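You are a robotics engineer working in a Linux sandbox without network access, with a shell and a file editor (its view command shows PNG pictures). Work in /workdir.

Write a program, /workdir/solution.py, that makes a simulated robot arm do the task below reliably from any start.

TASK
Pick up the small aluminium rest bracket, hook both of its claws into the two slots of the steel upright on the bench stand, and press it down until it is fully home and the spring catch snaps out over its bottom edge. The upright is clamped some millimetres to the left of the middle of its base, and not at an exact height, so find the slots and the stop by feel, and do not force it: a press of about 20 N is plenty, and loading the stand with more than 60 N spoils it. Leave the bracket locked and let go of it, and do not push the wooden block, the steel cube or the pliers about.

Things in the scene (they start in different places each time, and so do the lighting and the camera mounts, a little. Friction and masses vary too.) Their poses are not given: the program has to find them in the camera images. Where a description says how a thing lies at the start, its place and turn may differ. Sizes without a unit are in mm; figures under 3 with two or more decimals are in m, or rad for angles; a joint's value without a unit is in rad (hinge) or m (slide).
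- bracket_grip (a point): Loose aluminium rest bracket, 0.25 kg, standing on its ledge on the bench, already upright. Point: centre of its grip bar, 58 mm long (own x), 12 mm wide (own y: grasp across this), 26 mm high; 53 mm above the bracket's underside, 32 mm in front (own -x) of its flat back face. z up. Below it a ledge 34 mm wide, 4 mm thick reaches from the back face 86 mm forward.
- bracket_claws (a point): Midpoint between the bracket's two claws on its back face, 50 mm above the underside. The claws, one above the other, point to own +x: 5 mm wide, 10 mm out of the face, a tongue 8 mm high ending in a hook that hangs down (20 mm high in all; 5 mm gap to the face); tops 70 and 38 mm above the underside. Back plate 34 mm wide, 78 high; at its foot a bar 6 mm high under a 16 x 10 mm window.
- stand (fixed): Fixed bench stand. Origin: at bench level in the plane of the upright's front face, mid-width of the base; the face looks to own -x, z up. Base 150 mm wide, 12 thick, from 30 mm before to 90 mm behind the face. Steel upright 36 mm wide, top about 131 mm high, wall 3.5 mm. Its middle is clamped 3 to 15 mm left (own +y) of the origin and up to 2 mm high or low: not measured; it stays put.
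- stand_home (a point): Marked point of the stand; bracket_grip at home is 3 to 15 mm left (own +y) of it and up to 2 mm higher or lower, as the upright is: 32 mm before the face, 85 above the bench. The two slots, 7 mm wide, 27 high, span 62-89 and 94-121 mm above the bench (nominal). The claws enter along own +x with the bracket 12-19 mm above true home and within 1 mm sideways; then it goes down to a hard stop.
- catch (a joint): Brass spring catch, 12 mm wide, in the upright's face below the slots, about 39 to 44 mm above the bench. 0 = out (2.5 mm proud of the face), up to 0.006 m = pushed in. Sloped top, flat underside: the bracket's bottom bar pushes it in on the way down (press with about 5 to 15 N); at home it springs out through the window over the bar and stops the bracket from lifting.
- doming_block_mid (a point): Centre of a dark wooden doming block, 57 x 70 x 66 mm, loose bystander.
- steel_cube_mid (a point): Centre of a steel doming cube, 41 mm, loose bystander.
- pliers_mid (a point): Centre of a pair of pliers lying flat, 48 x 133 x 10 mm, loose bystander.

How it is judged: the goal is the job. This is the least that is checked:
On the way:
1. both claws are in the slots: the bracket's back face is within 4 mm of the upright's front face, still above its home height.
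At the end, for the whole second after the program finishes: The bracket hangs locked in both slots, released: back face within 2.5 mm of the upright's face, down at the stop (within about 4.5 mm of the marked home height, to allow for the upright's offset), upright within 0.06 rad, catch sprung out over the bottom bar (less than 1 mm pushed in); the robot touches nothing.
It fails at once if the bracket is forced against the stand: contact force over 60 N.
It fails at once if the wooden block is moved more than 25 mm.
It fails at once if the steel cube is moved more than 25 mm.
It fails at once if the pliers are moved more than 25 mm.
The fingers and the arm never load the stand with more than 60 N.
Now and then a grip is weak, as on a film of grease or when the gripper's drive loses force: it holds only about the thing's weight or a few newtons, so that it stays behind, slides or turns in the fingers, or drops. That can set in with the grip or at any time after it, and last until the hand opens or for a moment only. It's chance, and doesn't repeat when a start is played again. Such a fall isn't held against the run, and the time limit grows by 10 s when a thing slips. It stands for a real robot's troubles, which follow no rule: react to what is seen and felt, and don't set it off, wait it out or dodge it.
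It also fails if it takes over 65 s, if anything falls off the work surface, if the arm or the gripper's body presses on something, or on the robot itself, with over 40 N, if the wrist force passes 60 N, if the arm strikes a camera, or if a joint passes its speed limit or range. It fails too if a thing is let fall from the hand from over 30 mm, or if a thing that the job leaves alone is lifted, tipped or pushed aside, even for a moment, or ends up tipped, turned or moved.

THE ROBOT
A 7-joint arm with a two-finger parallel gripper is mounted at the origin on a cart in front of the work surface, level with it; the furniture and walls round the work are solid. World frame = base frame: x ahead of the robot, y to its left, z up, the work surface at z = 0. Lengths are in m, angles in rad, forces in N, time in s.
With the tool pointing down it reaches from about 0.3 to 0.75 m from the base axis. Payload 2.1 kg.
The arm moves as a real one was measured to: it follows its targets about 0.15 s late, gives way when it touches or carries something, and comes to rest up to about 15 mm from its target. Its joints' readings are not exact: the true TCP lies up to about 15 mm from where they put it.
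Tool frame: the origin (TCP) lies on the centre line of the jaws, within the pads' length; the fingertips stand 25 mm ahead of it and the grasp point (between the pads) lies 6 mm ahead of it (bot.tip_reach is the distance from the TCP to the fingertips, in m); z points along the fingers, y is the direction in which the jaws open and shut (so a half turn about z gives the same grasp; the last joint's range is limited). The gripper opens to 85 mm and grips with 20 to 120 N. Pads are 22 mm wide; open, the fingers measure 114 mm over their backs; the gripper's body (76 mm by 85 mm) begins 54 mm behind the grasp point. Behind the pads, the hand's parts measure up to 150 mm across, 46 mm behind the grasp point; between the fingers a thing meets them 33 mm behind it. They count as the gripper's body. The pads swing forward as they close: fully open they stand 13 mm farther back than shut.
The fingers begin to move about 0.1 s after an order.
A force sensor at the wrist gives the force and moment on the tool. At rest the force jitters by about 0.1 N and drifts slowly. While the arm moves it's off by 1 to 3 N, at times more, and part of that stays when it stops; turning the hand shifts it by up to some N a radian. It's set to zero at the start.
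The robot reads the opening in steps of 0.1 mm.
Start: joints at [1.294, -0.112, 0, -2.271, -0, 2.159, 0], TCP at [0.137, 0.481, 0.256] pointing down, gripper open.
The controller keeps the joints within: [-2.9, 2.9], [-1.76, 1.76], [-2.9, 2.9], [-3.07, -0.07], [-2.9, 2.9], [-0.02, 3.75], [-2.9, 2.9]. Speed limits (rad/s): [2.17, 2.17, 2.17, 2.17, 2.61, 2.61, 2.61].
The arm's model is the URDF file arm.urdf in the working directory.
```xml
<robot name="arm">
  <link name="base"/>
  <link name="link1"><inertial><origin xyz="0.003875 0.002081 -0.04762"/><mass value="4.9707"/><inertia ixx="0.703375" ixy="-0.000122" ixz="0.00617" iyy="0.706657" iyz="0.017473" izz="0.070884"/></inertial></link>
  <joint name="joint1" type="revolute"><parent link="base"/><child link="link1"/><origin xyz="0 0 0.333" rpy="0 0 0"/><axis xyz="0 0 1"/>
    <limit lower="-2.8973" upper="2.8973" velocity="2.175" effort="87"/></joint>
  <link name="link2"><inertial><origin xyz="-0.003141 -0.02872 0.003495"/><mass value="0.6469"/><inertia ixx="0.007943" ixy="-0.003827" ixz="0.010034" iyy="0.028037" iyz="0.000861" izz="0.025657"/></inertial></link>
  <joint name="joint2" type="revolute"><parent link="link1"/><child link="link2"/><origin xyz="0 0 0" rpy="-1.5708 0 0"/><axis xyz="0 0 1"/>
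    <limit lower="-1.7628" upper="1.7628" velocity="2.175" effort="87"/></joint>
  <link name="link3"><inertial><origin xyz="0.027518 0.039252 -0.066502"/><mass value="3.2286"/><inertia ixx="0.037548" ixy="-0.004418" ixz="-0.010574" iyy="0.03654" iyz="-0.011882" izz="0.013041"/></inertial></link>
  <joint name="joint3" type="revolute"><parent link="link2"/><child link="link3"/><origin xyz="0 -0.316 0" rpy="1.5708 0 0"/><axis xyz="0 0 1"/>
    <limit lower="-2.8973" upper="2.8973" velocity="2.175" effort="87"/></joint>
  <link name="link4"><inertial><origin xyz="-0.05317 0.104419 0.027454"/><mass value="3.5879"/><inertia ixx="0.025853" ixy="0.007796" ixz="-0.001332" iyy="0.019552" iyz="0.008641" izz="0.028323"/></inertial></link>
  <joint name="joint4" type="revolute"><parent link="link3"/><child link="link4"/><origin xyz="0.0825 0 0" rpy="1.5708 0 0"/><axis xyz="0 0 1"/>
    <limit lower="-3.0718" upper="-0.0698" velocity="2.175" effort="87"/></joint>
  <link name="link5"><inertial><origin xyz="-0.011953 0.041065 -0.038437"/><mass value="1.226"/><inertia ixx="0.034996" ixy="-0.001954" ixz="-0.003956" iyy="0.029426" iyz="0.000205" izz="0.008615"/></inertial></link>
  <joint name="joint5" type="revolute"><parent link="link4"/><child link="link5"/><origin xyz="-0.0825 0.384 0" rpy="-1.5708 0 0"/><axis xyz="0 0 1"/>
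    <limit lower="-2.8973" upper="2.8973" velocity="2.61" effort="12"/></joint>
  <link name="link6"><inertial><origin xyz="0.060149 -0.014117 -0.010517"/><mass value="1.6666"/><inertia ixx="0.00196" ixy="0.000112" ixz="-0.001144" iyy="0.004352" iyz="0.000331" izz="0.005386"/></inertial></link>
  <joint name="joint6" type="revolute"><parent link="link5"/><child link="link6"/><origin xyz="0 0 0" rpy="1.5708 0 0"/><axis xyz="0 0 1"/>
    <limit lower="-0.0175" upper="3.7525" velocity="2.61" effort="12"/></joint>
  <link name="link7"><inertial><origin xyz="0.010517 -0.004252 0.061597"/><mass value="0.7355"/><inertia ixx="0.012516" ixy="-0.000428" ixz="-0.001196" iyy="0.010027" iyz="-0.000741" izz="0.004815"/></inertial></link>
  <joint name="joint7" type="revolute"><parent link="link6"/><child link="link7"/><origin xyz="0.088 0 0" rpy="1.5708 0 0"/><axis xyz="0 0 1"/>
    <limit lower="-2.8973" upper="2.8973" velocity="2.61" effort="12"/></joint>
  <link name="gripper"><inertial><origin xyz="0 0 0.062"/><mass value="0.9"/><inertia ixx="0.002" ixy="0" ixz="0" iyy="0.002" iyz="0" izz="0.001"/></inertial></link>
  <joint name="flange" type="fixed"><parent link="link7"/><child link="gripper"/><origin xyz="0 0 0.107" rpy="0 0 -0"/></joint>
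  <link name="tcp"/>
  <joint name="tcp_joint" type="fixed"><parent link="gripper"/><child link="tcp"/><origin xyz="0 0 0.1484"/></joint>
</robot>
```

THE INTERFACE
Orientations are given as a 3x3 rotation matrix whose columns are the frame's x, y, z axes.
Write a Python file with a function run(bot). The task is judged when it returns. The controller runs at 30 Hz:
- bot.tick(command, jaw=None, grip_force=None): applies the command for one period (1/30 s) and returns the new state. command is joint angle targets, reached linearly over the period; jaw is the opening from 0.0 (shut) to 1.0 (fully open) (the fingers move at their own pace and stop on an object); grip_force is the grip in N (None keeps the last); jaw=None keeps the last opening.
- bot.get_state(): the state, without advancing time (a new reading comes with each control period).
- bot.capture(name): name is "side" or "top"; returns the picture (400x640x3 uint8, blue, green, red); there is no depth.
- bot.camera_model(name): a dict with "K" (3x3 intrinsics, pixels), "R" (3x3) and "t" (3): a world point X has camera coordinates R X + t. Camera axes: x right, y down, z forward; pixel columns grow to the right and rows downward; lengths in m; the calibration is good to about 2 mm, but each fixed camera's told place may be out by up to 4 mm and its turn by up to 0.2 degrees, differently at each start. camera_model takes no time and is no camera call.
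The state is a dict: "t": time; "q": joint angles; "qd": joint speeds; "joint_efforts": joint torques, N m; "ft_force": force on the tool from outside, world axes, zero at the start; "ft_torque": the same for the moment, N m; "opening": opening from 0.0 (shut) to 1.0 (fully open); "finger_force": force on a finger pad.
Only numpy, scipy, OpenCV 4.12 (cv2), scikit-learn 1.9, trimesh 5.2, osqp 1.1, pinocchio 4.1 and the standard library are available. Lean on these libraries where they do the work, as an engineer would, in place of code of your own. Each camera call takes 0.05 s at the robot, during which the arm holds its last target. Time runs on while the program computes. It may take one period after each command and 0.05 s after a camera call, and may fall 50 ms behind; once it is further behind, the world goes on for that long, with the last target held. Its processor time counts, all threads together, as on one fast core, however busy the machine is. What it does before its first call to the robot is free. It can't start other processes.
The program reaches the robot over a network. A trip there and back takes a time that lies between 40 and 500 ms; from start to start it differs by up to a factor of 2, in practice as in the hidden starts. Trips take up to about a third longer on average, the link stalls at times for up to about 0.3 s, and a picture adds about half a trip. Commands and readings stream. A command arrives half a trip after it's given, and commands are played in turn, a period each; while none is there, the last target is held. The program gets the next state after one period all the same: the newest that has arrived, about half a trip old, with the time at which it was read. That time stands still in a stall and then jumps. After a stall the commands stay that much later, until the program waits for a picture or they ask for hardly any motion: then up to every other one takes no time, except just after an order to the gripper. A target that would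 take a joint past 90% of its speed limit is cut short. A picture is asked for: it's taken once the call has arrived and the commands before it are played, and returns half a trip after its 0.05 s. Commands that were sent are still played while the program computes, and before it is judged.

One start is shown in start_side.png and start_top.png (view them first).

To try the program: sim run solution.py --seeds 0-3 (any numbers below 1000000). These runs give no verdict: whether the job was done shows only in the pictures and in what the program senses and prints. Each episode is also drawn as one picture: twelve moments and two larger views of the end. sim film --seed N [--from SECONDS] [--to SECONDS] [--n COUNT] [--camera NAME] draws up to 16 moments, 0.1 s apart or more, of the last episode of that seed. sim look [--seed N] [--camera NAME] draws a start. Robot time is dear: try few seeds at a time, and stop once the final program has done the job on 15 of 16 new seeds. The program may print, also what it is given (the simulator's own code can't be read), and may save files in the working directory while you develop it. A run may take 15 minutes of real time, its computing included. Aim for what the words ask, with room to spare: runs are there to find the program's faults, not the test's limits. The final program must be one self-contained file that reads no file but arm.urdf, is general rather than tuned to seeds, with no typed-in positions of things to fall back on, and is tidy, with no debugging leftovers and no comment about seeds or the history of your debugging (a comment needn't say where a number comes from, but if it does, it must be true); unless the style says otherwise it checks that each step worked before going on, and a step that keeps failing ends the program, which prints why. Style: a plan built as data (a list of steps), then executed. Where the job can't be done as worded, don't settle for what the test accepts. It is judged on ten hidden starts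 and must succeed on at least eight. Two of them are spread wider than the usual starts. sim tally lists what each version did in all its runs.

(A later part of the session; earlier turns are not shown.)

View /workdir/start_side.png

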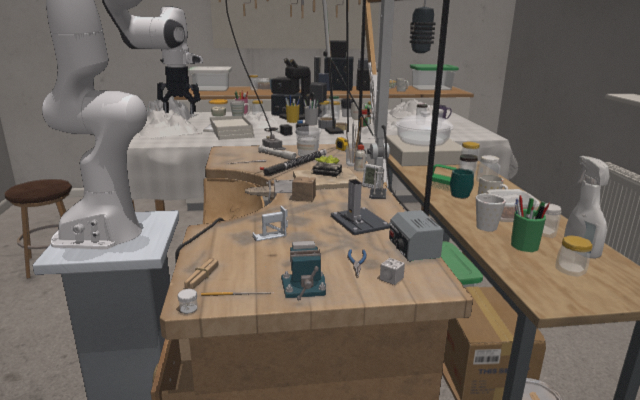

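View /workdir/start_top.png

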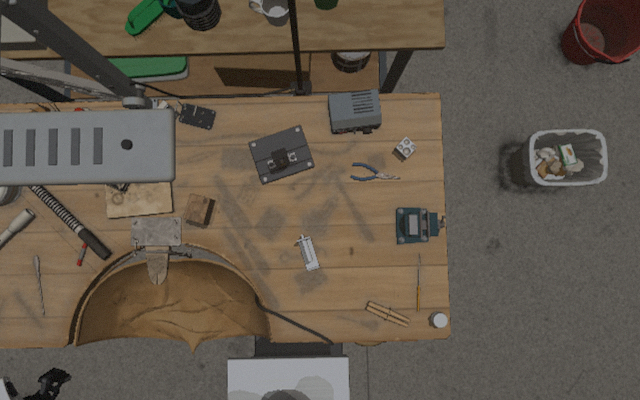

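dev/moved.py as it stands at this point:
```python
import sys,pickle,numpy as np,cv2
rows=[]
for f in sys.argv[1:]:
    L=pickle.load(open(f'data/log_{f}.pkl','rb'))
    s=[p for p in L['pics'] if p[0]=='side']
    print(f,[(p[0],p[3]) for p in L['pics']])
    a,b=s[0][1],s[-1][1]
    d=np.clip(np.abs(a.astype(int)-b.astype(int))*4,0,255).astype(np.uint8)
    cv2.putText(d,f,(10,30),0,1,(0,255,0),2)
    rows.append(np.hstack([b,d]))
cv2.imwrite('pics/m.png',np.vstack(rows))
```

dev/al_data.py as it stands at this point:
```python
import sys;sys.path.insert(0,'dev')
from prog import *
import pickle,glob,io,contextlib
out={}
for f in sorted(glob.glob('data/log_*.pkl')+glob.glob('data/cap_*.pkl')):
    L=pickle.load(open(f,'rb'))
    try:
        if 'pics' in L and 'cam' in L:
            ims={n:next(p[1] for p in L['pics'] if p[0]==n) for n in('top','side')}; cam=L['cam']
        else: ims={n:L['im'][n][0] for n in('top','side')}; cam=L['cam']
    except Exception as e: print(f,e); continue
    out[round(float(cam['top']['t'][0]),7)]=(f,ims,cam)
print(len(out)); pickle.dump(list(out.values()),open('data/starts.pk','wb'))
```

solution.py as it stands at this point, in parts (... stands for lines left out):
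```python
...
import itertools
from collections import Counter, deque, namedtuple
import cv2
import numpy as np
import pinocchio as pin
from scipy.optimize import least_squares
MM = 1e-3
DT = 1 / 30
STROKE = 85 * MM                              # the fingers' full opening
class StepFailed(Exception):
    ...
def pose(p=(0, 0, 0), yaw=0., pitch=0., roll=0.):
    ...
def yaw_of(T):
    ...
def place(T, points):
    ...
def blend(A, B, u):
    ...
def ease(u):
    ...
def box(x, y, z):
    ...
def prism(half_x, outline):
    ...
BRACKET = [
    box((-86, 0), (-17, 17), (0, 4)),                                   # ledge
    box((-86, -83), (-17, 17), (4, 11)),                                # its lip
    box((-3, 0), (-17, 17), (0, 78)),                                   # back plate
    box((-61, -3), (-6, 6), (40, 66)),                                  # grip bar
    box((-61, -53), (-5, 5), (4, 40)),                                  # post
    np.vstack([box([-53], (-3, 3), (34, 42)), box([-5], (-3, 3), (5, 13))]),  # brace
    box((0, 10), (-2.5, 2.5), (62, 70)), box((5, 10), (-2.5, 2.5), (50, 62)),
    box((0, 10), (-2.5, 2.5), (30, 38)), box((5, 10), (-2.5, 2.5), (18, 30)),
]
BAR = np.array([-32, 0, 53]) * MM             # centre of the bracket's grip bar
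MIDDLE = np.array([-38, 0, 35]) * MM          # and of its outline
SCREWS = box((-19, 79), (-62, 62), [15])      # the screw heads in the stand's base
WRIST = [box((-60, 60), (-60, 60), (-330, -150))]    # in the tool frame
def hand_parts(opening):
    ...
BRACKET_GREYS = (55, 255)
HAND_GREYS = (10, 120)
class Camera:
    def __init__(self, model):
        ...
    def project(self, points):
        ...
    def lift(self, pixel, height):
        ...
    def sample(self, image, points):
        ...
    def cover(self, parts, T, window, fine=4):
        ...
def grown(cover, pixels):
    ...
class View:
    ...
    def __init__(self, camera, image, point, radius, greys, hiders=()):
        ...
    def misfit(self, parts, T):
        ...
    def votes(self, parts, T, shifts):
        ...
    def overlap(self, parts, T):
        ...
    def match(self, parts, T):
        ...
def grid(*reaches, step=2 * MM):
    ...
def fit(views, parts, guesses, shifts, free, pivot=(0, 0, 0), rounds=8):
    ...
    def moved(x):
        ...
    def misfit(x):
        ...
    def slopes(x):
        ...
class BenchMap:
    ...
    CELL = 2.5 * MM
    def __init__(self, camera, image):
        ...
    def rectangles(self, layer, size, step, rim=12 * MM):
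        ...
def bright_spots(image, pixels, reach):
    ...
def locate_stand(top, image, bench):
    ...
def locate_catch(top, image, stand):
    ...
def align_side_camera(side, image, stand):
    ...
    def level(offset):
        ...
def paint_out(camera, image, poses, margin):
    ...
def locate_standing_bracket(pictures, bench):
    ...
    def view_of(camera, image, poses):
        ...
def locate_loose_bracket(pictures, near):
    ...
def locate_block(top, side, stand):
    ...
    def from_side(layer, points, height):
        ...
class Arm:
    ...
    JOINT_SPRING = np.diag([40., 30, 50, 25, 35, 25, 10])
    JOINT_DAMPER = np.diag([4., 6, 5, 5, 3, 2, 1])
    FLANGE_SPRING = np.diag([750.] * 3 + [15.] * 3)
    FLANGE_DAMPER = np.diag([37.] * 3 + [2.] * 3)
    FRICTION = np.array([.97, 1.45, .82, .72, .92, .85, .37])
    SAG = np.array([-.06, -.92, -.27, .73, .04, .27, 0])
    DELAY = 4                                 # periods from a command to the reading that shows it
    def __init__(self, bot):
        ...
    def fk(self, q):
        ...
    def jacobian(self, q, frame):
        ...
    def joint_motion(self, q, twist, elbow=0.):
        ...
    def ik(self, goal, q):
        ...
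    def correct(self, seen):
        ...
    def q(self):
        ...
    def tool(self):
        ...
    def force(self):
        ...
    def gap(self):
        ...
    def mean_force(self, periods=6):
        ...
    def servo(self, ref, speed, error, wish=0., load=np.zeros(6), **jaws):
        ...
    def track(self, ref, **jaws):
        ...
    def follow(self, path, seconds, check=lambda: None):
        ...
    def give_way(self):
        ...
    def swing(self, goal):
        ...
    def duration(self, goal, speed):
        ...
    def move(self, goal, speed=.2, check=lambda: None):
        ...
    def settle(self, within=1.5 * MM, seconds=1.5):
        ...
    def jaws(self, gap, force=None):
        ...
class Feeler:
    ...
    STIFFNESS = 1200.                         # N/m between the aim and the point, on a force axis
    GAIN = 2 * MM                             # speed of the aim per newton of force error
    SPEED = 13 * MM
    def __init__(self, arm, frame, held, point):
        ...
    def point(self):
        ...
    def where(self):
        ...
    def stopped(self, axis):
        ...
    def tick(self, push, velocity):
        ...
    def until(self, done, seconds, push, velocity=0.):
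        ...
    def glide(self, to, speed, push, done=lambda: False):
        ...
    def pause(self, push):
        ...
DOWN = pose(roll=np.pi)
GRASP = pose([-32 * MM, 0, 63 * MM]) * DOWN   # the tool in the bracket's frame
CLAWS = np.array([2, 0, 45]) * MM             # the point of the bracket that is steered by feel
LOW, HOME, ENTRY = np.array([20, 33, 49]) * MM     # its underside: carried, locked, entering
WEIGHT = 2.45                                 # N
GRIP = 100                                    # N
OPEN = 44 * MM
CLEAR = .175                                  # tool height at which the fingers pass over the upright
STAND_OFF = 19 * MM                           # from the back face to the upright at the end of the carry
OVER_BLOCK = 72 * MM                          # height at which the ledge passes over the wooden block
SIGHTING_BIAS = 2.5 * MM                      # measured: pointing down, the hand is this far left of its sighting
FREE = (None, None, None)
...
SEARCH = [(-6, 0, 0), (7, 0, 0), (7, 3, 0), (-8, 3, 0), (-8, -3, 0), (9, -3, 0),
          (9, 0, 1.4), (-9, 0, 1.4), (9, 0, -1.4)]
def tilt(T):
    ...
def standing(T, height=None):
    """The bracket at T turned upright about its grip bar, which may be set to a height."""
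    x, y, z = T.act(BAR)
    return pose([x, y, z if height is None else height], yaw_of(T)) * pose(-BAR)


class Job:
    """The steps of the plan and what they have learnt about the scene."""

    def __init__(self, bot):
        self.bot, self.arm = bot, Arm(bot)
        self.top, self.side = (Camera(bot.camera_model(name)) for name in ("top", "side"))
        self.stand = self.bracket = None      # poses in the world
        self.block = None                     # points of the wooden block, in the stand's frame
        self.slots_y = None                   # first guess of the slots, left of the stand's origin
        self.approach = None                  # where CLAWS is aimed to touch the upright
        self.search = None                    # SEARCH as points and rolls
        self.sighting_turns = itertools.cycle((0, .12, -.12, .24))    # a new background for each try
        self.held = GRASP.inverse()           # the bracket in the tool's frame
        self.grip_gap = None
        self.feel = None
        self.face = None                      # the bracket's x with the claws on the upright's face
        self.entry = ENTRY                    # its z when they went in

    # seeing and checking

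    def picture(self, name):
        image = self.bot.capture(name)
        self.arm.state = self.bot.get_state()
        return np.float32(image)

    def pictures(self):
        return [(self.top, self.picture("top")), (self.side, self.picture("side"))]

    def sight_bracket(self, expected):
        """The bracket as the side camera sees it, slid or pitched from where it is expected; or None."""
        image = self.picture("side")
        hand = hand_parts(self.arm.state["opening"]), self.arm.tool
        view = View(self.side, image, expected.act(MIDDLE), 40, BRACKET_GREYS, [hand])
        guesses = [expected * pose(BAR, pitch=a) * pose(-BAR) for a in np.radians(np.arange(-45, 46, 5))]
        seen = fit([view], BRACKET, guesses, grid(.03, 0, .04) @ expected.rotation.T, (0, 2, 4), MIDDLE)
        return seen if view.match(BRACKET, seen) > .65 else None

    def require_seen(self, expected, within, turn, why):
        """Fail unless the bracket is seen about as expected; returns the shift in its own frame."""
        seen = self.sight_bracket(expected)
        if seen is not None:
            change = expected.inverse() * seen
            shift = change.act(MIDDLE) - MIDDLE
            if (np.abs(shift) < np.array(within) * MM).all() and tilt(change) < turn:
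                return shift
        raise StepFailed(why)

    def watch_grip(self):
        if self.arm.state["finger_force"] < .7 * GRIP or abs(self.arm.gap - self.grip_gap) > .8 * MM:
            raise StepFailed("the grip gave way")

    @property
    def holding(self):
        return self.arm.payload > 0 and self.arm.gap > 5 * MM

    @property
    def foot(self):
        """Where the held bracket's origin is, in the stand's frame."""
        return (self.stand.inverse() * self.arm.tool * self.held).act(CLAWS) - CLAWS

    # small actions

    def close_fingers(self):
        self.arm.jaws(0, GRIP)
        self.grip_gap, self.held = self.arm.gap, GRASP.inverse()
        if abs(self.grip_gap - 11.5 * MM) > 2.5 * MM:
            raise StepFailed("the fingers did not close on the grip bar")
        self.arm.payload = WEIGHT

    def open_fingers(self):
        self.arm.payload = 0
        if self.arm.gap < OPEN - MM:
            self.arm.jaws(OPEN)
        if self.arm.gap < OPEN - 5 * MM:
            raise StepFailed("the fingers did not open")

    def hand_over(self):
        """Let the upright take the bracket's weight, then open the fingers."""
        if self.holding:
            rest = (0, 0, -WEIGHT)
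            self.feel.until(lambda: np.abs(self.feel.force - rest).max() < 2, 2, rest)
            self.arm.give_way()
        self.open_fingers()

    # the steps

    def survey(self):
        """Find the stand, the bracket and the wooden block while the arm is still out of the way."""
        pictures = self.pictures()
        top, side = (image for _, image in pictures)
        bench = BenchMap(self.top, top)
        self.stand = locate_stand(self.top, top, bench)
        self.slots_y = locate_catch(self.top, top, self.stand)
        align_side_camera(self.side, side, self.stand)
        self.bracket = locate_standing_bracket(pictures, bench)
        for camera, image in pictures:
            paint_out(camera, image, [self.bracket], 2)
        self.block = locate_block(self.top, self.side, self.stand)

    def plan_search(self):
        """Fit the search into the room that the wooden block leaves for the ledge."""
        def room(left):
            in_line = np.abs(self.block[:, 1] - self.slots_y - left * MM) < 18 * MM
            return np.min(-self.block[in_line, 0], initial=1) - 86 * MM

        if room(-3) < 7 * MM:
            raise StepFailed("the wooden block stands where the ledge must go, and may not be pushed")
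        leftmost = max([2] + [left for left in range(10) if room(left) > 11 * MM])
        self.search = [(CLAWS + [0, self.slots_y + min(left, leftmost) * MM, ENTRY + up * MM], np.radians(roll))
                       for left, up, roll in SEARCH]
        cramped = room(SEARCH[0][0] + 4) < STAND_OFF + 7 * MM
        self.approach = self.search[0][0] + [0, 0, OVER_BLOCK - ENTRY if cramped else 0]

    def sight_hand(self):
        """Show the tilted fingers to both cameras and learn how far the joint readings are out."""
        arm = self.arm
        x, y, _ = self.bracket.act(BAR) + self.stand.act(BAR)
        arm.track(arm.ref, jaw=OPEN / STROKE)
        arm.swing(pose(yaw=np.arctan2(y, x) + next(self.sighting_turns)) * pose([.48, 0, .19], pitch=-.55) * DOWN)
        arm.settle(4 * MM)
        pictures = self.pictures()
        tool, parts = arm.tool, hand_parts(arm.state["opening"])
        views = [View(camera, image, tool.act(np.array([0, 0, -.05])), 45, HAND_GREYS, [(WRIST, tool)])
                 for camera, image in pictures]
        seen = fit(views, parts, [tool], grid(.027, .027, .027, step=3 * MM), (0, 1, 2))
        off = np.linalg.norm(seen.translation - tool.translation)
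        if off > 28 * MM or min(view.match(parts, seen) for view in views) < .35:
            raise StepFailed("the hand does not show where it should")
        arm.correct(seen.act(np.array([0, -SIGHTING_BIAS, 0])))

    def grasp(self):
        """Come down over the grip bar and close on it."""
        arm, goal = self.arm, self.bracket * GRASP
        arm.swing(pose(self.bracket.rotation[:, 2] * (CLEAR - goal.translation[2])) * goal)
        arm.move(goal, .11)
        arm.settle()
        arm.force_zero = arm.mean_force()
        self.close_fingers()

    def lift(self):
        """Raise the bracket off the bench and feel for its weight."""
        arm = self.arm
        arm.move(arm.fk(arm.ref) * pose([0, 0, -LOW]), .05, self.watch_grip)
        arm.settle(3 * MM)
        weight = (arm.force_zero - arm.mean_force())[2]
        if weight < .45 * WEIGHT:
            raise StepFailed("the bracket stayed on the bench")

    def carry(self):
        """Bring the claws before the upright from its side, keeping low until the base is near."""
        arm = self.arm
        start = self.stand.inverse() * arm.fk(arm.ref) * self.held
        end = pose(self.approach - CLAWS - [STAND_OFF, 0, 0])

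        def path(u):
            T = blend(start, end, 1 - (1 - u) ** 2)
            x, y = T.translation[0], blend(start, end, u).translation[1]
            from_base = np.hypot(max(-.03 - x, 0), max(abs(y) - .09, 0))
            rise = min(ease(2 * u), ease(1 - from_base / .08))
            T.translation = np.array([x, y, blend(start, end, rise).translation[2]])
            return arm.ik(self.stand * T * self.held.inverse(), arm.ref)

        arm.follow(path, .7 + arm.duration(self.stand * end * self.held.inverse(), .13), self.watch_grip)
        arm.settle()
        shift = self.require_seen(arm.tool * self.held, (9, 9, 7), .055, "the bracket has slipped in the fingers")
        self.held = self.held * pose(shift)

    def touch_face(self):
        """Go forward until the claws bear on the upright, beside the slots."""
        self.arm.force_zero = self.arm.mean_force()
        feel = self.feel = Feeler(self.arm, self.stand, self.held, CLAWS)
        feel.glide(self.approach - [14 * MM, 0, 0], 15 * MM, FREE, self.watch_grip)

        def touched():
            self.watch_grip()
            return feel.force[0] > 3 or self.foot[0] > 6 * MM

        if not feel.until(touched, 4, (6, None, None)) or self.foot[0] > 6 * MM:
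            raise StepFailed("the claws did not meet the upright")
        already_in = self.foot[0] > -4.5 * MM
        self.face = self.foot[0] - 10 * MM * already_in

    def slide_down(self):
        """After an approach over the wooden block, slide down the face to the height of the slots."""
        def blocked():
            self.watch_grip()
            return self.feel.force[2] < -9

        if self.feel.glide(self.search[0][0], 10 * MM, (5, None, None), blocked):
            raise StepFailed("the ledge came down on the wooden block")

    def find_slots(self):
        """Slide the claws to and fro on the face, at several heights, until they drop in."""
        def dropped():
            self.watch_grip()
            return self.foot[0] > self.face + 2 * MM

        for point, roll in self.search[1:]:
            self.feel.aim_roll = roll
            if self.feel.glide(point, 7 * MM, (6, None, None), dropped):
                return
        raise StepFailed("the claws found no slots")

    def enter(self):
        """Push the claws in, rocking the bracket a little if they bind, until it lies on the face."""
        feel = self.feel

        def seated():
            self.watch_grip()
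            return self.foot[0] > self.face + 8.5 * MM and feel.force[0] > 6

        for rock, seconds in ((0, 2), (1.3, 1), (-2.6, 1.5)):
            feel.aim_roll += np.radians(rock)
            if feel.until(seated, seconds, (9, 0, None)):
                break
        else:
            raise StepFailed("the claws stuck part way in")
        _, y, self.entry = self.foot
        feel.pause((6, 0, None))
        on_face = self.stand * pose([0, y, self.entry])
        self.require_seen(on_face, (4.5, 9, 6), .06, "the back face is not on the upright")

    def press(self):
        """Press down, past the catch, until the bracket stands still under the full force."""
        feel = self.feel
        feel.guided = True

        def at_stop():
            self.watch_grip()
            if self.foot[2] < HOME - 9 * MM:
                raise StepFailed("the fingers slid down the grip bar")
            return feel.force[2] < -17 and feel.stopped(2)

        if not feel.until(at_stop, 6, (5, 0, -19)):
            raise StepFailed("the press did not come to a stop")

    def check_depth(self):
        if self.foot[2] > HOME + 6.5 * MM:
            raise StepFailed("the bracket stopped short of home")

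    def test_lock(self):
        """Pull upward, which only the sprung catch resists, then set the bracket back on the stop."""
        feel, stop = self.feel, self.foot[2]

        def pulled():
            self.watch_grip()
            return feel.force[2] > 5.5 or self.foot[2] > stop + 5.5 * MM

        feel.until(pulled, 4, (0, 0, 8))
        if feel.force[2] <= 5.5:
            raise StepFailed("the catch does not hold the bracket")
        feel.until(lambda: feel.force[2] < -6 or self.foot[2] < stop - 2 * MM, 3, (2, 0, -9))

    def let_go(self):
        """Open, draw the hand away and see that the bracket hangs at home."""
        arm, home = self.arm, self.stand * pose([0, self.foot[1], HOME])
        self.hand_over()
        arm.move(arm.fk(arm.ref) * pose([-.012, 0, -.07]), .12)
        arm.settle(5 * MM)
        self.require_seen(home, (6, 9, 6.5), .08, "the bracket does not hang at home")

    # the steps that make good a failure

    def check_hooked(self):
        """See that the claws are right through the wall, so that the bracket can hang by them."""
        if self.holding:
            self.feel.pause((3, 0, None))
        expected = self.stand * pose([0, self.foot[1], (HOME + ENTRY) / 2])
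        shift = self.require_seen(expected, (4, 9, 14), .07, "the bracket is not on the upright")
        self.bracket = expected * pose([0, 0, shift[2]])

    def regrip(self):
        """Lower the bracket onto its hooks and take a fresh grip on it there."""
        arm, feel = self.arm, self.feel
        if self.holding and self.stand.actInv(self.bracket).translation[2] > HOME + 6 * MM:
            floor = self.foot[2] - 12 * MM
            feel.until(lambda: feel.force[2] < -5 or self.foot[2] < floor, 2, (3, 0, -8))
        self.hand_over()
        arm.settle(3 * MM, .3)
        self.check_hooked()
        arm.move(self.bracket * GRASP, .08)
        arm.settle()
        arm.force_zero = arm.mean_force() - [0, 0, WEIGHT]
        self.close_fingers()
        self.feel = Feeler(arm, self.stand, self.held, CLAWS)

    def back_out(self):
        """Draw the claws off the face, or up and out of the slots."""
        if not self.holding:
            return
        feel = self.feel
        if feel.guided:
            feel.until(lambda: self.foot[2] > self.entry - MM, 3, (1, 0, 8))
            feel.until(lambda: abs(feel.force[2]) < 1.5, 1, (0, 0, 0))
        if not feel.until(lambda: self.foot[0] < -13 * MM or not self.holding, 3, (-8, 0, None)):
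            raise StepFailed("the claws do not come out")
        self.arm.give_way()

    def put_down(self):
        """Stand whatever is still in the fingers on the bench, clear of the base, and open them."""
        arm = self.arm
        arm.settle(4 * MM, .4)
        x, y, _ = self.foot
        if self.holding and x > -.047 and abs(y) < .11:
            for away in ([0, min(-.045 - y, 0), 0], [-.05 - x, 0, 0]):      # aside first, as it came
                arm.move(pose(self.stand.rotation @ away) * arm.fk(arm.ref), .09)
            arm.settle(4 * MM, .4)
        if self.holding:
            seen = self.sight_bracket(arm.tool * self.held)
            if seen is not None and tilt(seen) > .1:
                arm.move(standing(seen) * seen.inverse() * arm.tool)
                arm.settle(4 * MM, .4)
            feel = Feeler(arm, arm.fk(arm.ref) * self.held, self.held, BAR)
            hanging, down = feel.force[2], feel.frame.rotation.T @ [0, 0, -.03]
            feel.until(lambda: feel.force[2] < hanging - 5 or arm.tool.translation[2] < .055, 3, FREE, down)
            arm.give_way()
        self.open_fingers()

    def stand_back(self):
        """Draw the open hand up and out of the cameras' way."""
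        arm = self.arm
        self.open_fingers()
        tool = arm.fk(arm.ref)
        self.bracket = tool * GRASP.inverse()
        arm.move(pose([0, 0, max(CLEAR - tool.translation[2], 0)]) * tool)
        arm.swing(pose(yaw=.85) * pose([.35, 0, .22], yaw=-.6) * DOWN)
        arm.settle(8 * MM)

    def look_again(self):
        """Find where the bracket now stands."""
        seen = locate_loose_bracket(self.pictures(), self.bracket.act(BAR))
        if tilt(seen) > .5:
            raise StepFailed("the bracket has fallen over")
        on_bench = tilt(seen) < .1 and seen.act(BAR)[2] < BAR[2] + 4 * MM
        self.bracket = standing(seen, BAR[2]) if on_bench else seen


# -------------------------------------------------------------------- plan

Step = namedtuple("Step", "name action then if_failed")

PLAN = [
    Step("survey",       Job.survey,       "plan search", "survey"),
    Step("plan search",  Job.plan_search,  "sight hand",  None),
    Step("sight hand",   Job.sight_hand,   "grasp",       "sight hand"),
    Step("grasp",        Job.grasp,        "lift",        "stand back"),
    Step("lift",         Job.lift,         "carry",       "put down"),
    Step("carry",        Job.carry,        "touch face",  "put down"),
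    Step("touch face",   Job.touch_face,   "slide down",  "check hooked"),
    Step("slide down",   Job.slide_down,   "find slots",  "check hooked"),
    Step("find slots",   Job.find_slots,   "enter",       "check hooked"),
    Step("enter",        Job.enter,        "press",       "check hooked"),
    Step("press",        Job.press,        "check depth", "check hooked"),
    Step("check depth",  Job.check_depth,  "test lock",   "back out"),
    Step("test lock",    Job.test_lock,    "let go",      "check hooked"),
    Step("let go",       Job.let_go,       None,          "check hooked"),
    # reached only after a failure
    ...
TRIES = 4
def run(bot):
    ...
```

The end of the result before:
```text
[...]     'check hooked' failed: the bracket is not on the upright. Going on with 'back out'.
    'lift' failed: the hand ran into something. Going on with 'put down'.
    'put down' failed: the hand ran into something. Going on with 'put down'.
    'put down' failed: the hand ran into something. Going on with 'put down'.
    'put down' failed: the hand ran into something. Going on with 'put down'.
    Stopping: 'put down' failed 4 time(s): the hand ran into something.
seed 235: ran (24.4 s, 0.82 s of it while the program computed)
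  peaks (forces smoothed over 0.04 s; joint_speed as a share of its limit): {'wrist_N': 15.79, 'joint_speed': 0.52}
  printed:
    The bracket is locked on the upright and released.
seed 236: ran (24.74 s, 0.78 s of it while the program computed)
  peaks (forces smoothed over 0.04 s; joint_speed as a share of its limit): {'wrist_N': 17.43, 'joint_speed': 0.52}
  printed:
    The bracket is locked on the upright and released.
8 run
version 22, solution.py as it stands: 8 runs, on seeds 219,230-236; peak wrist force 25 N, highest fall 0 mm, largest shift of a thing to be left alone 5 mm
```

```bash
cd /workdir && cp $(ls -t pics/film_*_234.png | head -1) pics/a.png; sim film --seed 234 --from 8 --to 30 --n 16 --camera side; sim look --seed 234 --camera top
```

View /workdir/pics/a.png

```text
picture: /workdir/pics/part_3_234.png
picture: /workdir/pics/look_99.png
```

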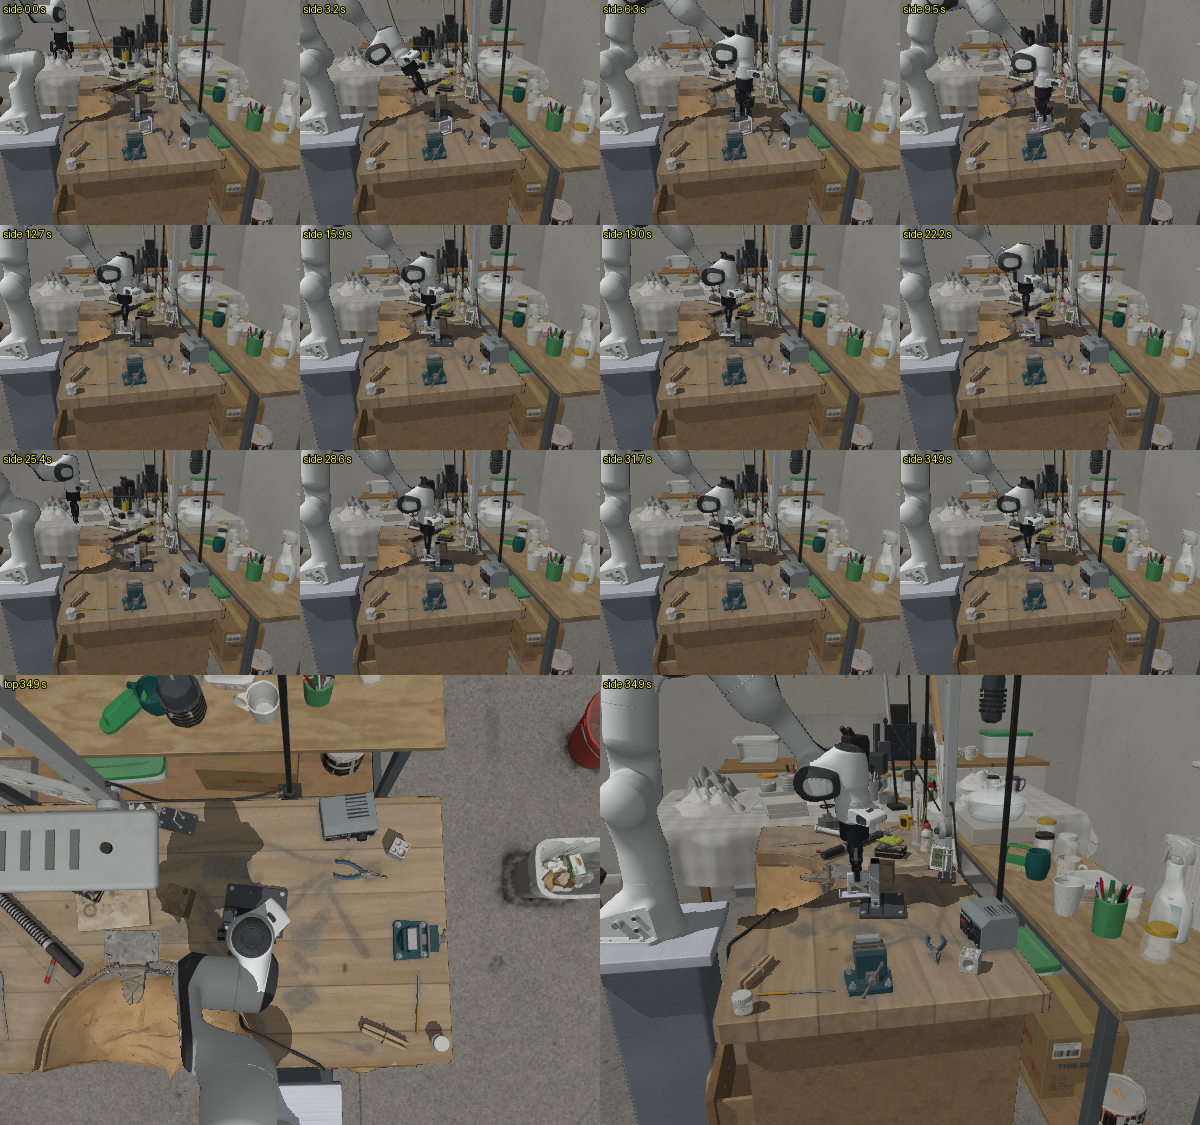

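```bash
cd /workdir && python3 - <<'E'
s=open('/workdir/dev/try.py').read()
s=s.replace('''Job.let_go,       None,          "check hooked"''','''Job.let_go,       None, None''')
open('/workdir/dev/short.py','w').write(s)
E
sim run dev/short.py --seeds 234 | tee o1.txt; sim tally | tail -1
for s in 219 230 231 232 233 235 236; do sim look --seed $s --camera top | sed 's/picture: //' | xargs -I{} cp {} looks/top_$s.png; done
python3 - <<'E'
import cv2,numpy as np
t=[]
for s in (219,230,231,232,233,235,236):
    a=cv2.imread(f'/workdir/looks/top_{s}.png'); h,w=a.shape[:2]
    a=cv2.resize(a[int(h*.25):int(h*.75),int(w*.2):int(w*.72)],(600,int(600*h*.5/(w*.52))),interpolation=cv2.INTER_CUBIC); cv2.putText(a,str(s),(5,25),0,.9,(0,255,255),2); t.append(a)
t+= [t[0]*0]*2
cv2.imwrite('/workdir/pics/m.png',np.vstack([np.hstack(t[i:i+3]) for i in (0,3,6)]))
E
```

View /workdir/pics/m.png

```text
seed 234: ran (23.43 s, 0.88 s of it while the program computed)
  peaks (forces smoothed over 0.04 s; joint_speed as a share of its limit): {'wrist_N': 16.32, 'joint_speed': 0.52}
  printed:
    -- 0.0 survey
       ends [0.95 0.68 0.86 0.46]
       block 0.3 [-79.5  57.1   0. ]
       stand [0.54 0.04 0.  ] -8 bracket [ 0.59 -0.15  0.  ] 23 catch 8.5
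    -- 1.0 plan search
    -- 1.0 sight hand
       hand [ -0.83  -3.46 -10.29] [0.85 0.91]
    -- 3.8 grasp
       gap 10.0 101
    -- 7.8 lift
       weight 2.5
    -- 8.9 carry
       seen [-1.22  0.    0.74] -1.1 0.98 at [-21.06   2.08  50.86]
    -- 12.0 touch face
       touch [-8.29  2.68 48.27]
    -- 13.6 slide down
    -- 13.6 find slots
       found [-5.09  9.19 51.22] [ 1.11  0.55 -0.16] [ 0.  15.5 49. ]
    -- 14.7 enter
       entered [ 1.87 10.18 47.74] [ 6.16 -0.17  0.78]
       seen [-2.97 -0.    0.92] -1.09 0.96 at [-2.83 10.18 49.32]
    -- 15.9 press
       pressed [ 1.35  9.94 33.27] [  5.24   0.24 -17.18] y err 1.4
    -- 17.9 check depth
    -- 17.9 test lock
       pulled [ 1.17  9.73 35.62] [0.33 0.07 5.71]
    -- 19.6 let go
       seen [-5.51 -0.   -0.59] -7.33 0.96 at [-4.77  9.77 36.82]
    Stopping: 'let go' failed 1 time(s): the bracket does not hang at home.
    data/log_79925.pkl
seed 234 drawn, picture: /workdir/pics/film_101_234.png
1 run
version 23, dev/short.py: 1 runs, on seeds 234; peak wrist force 16 N, highest fall 0 mm, largest shift of a thing to be left alone 0 mm
```

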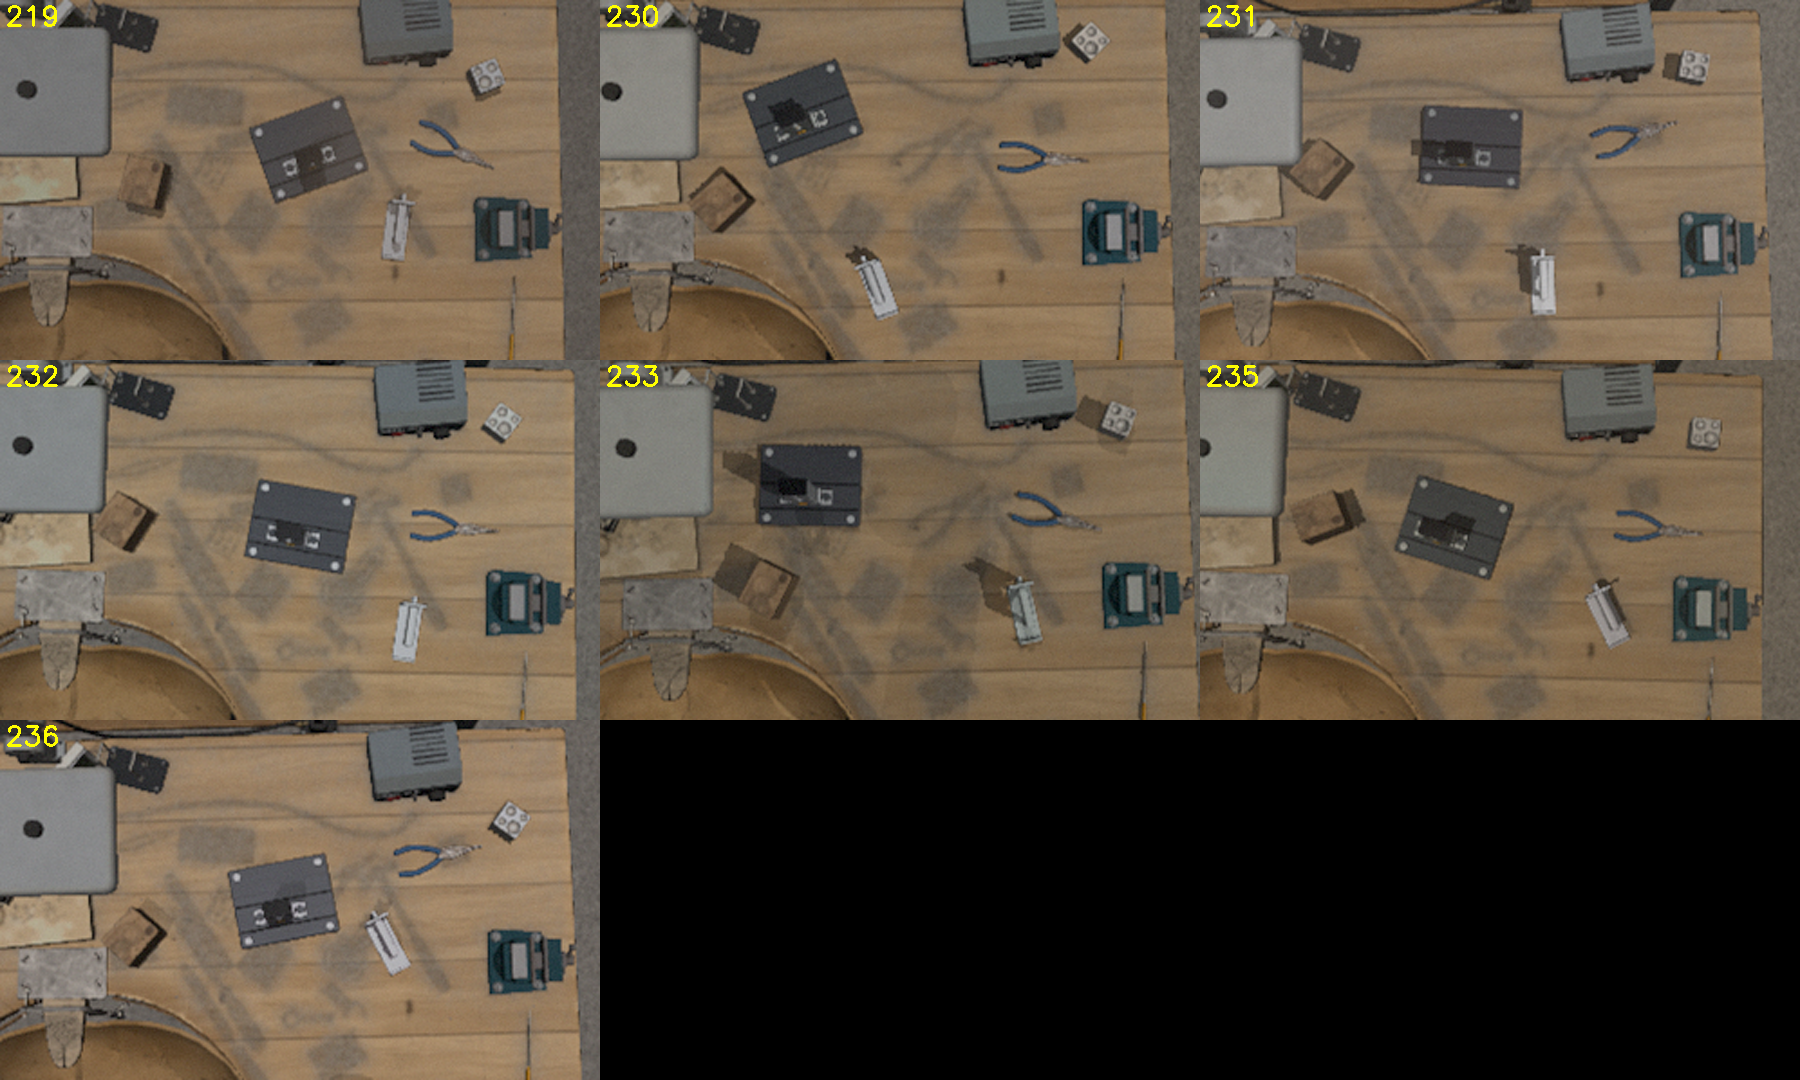

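```bash
cd /workdir && python3 - <<'E'
s=open('/workdir/dev/try.py').read()
s=s.replace('''Job.plan_search,  "sight hand",''','''Job.plan_search,  None,''')
open('/workdir/dev/short.py','w').write(s)
E
sim run dev/short.py --seeds 233 | tee o1.txt
cat > dev/insp2.py <<'E'
import sys;sys.path.insert(0,'dev')
from prog import *
import pickle, prog
np.set_printoptions(precision=2,suppress=True,linewidth=220)
def load(f):
    L=pickle.load(open(f'data/log_{f}.pkl','rb'))
    class B:
        def get_state(s): return {'q':np.zeros(7)}
        def camera_model(s,n): return L['cam'][n]
        def capture(s,n): return next(p[1] for p in L['pics'] if p[0]==n)
    j=Job(B()); j.survey(); return L,j
def crop(im,cam,c,r,things=(),f=7.5,g=1.5):
    u,v=np.round(cam.project(c)).astype(int)-r
    o=cv2.resize(np.uint8(np.clip(g*im[v:v+2*r,u:u+2*r],0,255)),None,fx=f,fy=f,interpolation=cv2.INTER_CUBIC)
    for parts,T,col in things:
        for part in parts: cv2.polylines(o,[cv2.convexHull(np.int32((cam.project(place(T,part))-[u-.5,v-.5])*f))],True,col,1)
    return o
if __name__=='__main__':
    L,j=load('79925'); n,im,i,tag=L['pics'][-1]; k=L['ticks'][i-1]; j.arm.errors=k['err']; j.arm.state=k
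    T=j.stand*pose([0,.0098,HOME]); j.picture=lambda n:np.float32(im); s=j.sight_bracket(T)
    v=View(j.side,np.float32(im),T.act(MIDDLE),40,BRACKET_GREYS)
    row1=[crop(im,j.side,T.act(MIDDLE),40),crop(im,j.side,T.act(MIDDLE),40,[(BRACKET,T,(0,255,0)),(BRACKET,s,(0,0,255))]),cv2.cvtColor(cv2.resize(np.uint8(127+127*v.weight*(2*v.thing-1)),(600,600),interpolation=0),cv2.COLOR_GRAY2BGR)]
    L,j=load(sys.argv[1]); c=j.stand.act(np.array([-.1,.03,.03])); E=j.stand*pose([-.01,j.slots_y,ENTRY])
    th=[(BRACKET[:1],E,(0,0,255))]
    if len(j.block): th+=[([j.block+[0,0,.066],j.block],j.stand,(0,255,0))]
    row2=[crop(L['pics'][0][1],j.top,c,40,th),crop(L['pics'][1][1],j.side,c,40,th),crop(L['pics'][1][1],j.side,c,40)]
    cv2.imwrite('pics/m.png',np.vstack([np.hstack(row1),np.hstack(row2)]))
E
python3 dev/insp2.py $(grep -o 'log_[0-9]*' o1.txt | cut -c5-)
```

View /workdir/pics/m.png

```text
seed 233: ran (2.6 s, 1.04 s of it while the program computed)
  peaks (forces smoothed over 0.04 s; joint_speed as a share of its limit): {'wrist_N': 0.04, 'joint_speed': 0.0}
  printed:
    -- 0.0 survey
       ends [0.94 0.71 0.88 0.44]
       block 0.13 [-120.54   50.73    0.  ]
       stand [0.63 0.14 0.  ] -2 bracket [ 0.51 -0.17  0.  ] 11 catch 4.0
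    -- 1.3 plan search
    The bracket is locked on the upright and released.
    data/log_83082.pkl
1 run
   ends [0.95 0.68 0.86 0.46]
   block 0.3 [-79.5  57.1   0. ]
   stand [0.54 0.04 0.  ] -8 bracket [ 0.59 -0.15  0.  ] 23 catch 8.5
   seen [-5.46 -0.   -0.53] -7.42 0.96 at [-4.71  9.8  36.92]
   ends [0.94 0.71 0.88 0.44]
   block 0.13 [-120.54   50.73    0.  ]
   stand [0.63 0.14 0.  ] -2 bracket [ 0.51 -0.17  0.  ] 11 catch 4.0
```

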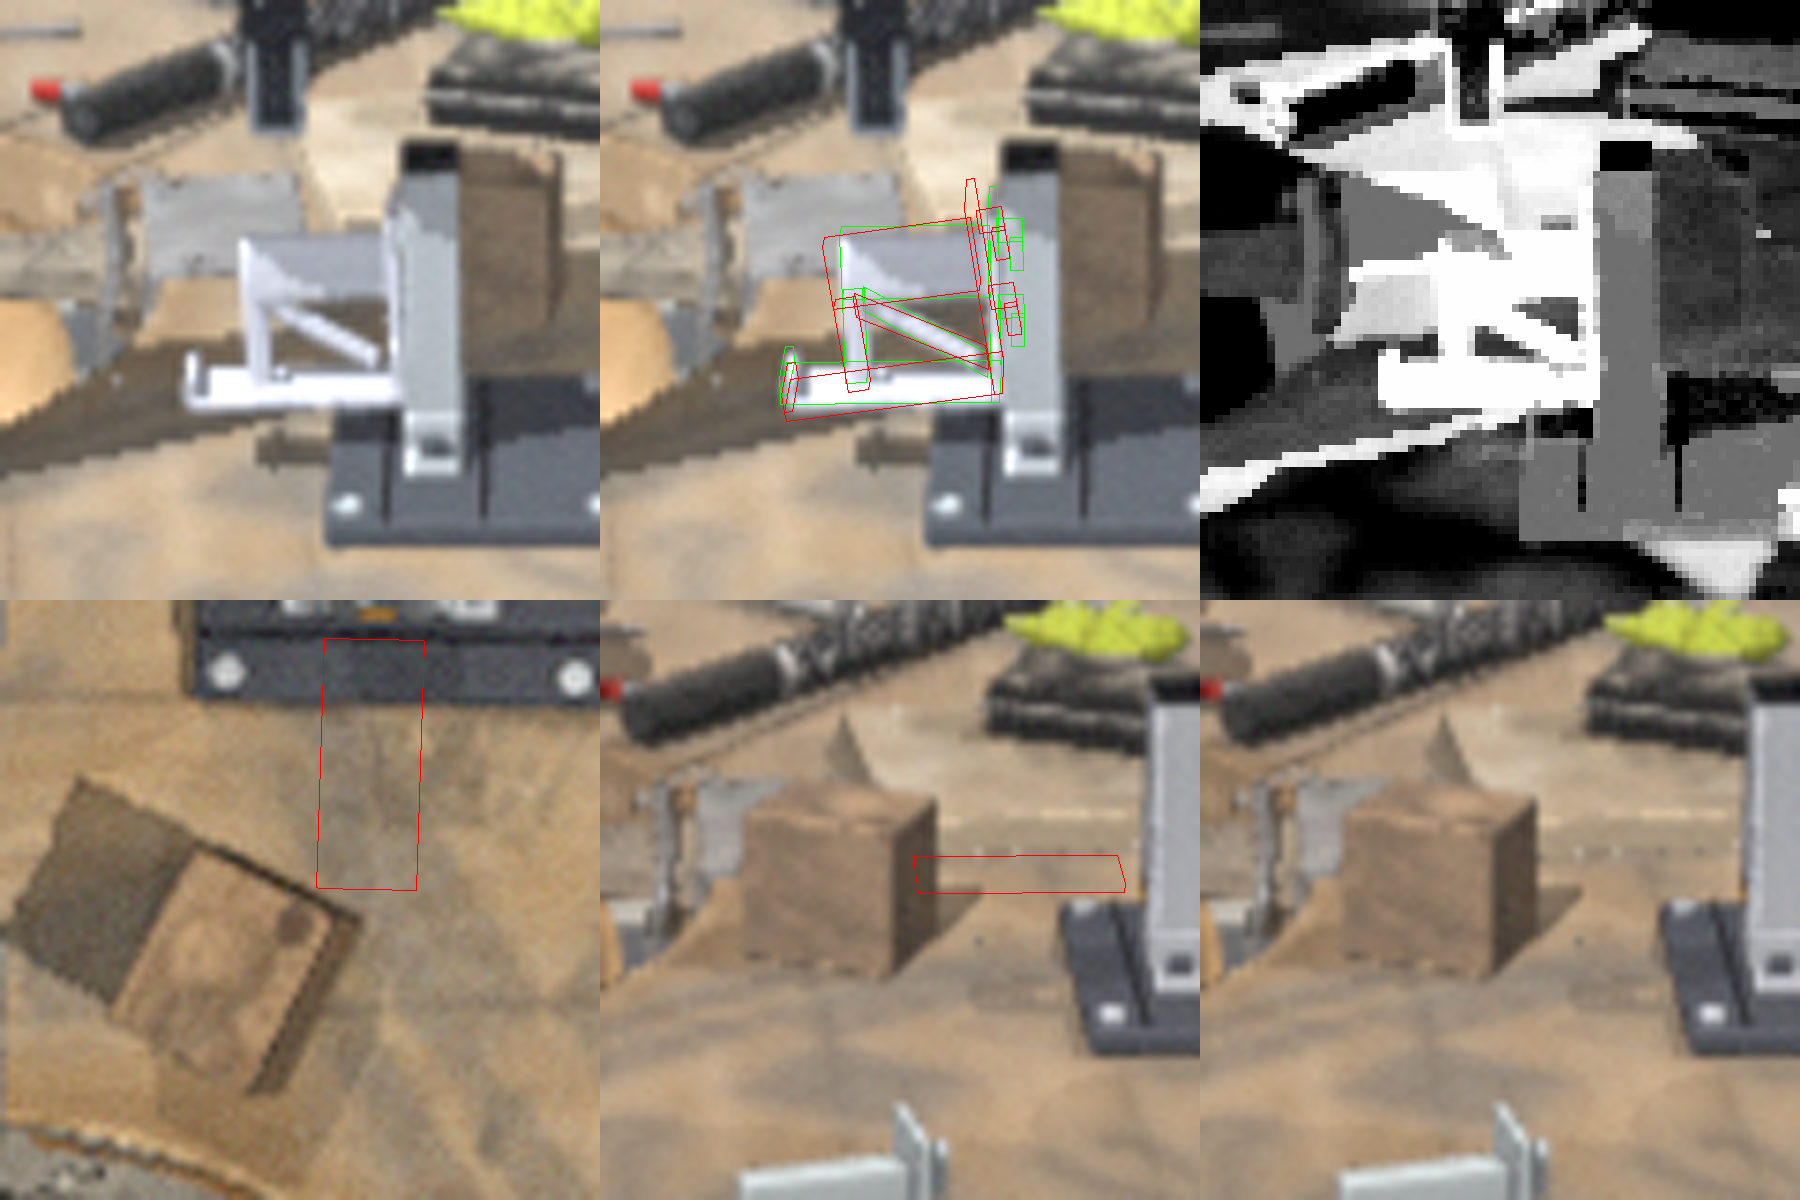

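```bash
cd /workdir && python3 dev/al_data.py && cat > dev/hue.py <<'E'
import sys;sys.path.insert(0,'dev')
from prog import *
import pickle
t=[]
for n,(f,ims,cam) in enumerate(pickle.load(open('data/starts.pk','rb'))):
    row=[]
    for name,r in(('top',45),('side',45)):
        c=Camera(cam[name]); im=np.float32(ims[name]); u,v=np.round(c.project([.55,.17,.03])).astype(int)-r
        a=cv2.GaussianBlur(im,(0,0),1)[v:v+2*r,u:u+2*r]; b,g,rr=cv2.split(np.log(a+3))
        h=(rr-g)-.55*(g-b); h-=np.median(h[(rr-b)>.3])
        row+=[np.uint8(np.clip(im[v:v+2*r,u:u+2*r]*1.2,0,255)),cv2.cvtColor(np.uint8(np.clip(60+1200*h,0,255)),cv2.COLOR_GRAY2BGR)]
    o=np.hstack(row); cv2.putText(o,str(n),(2,12),0,.4,(0,255,255)); t.append(o)
t+=[t[0]*0]*(-len(t)%5)
cv2.imwrite('pics/m.png',np.vstack([np.hstack(t[i:i+5]) for i in range(0,len(t),5)]))
E
python3 dev/hue.py
```

View /workdir/pics/m.png

```text
47
```

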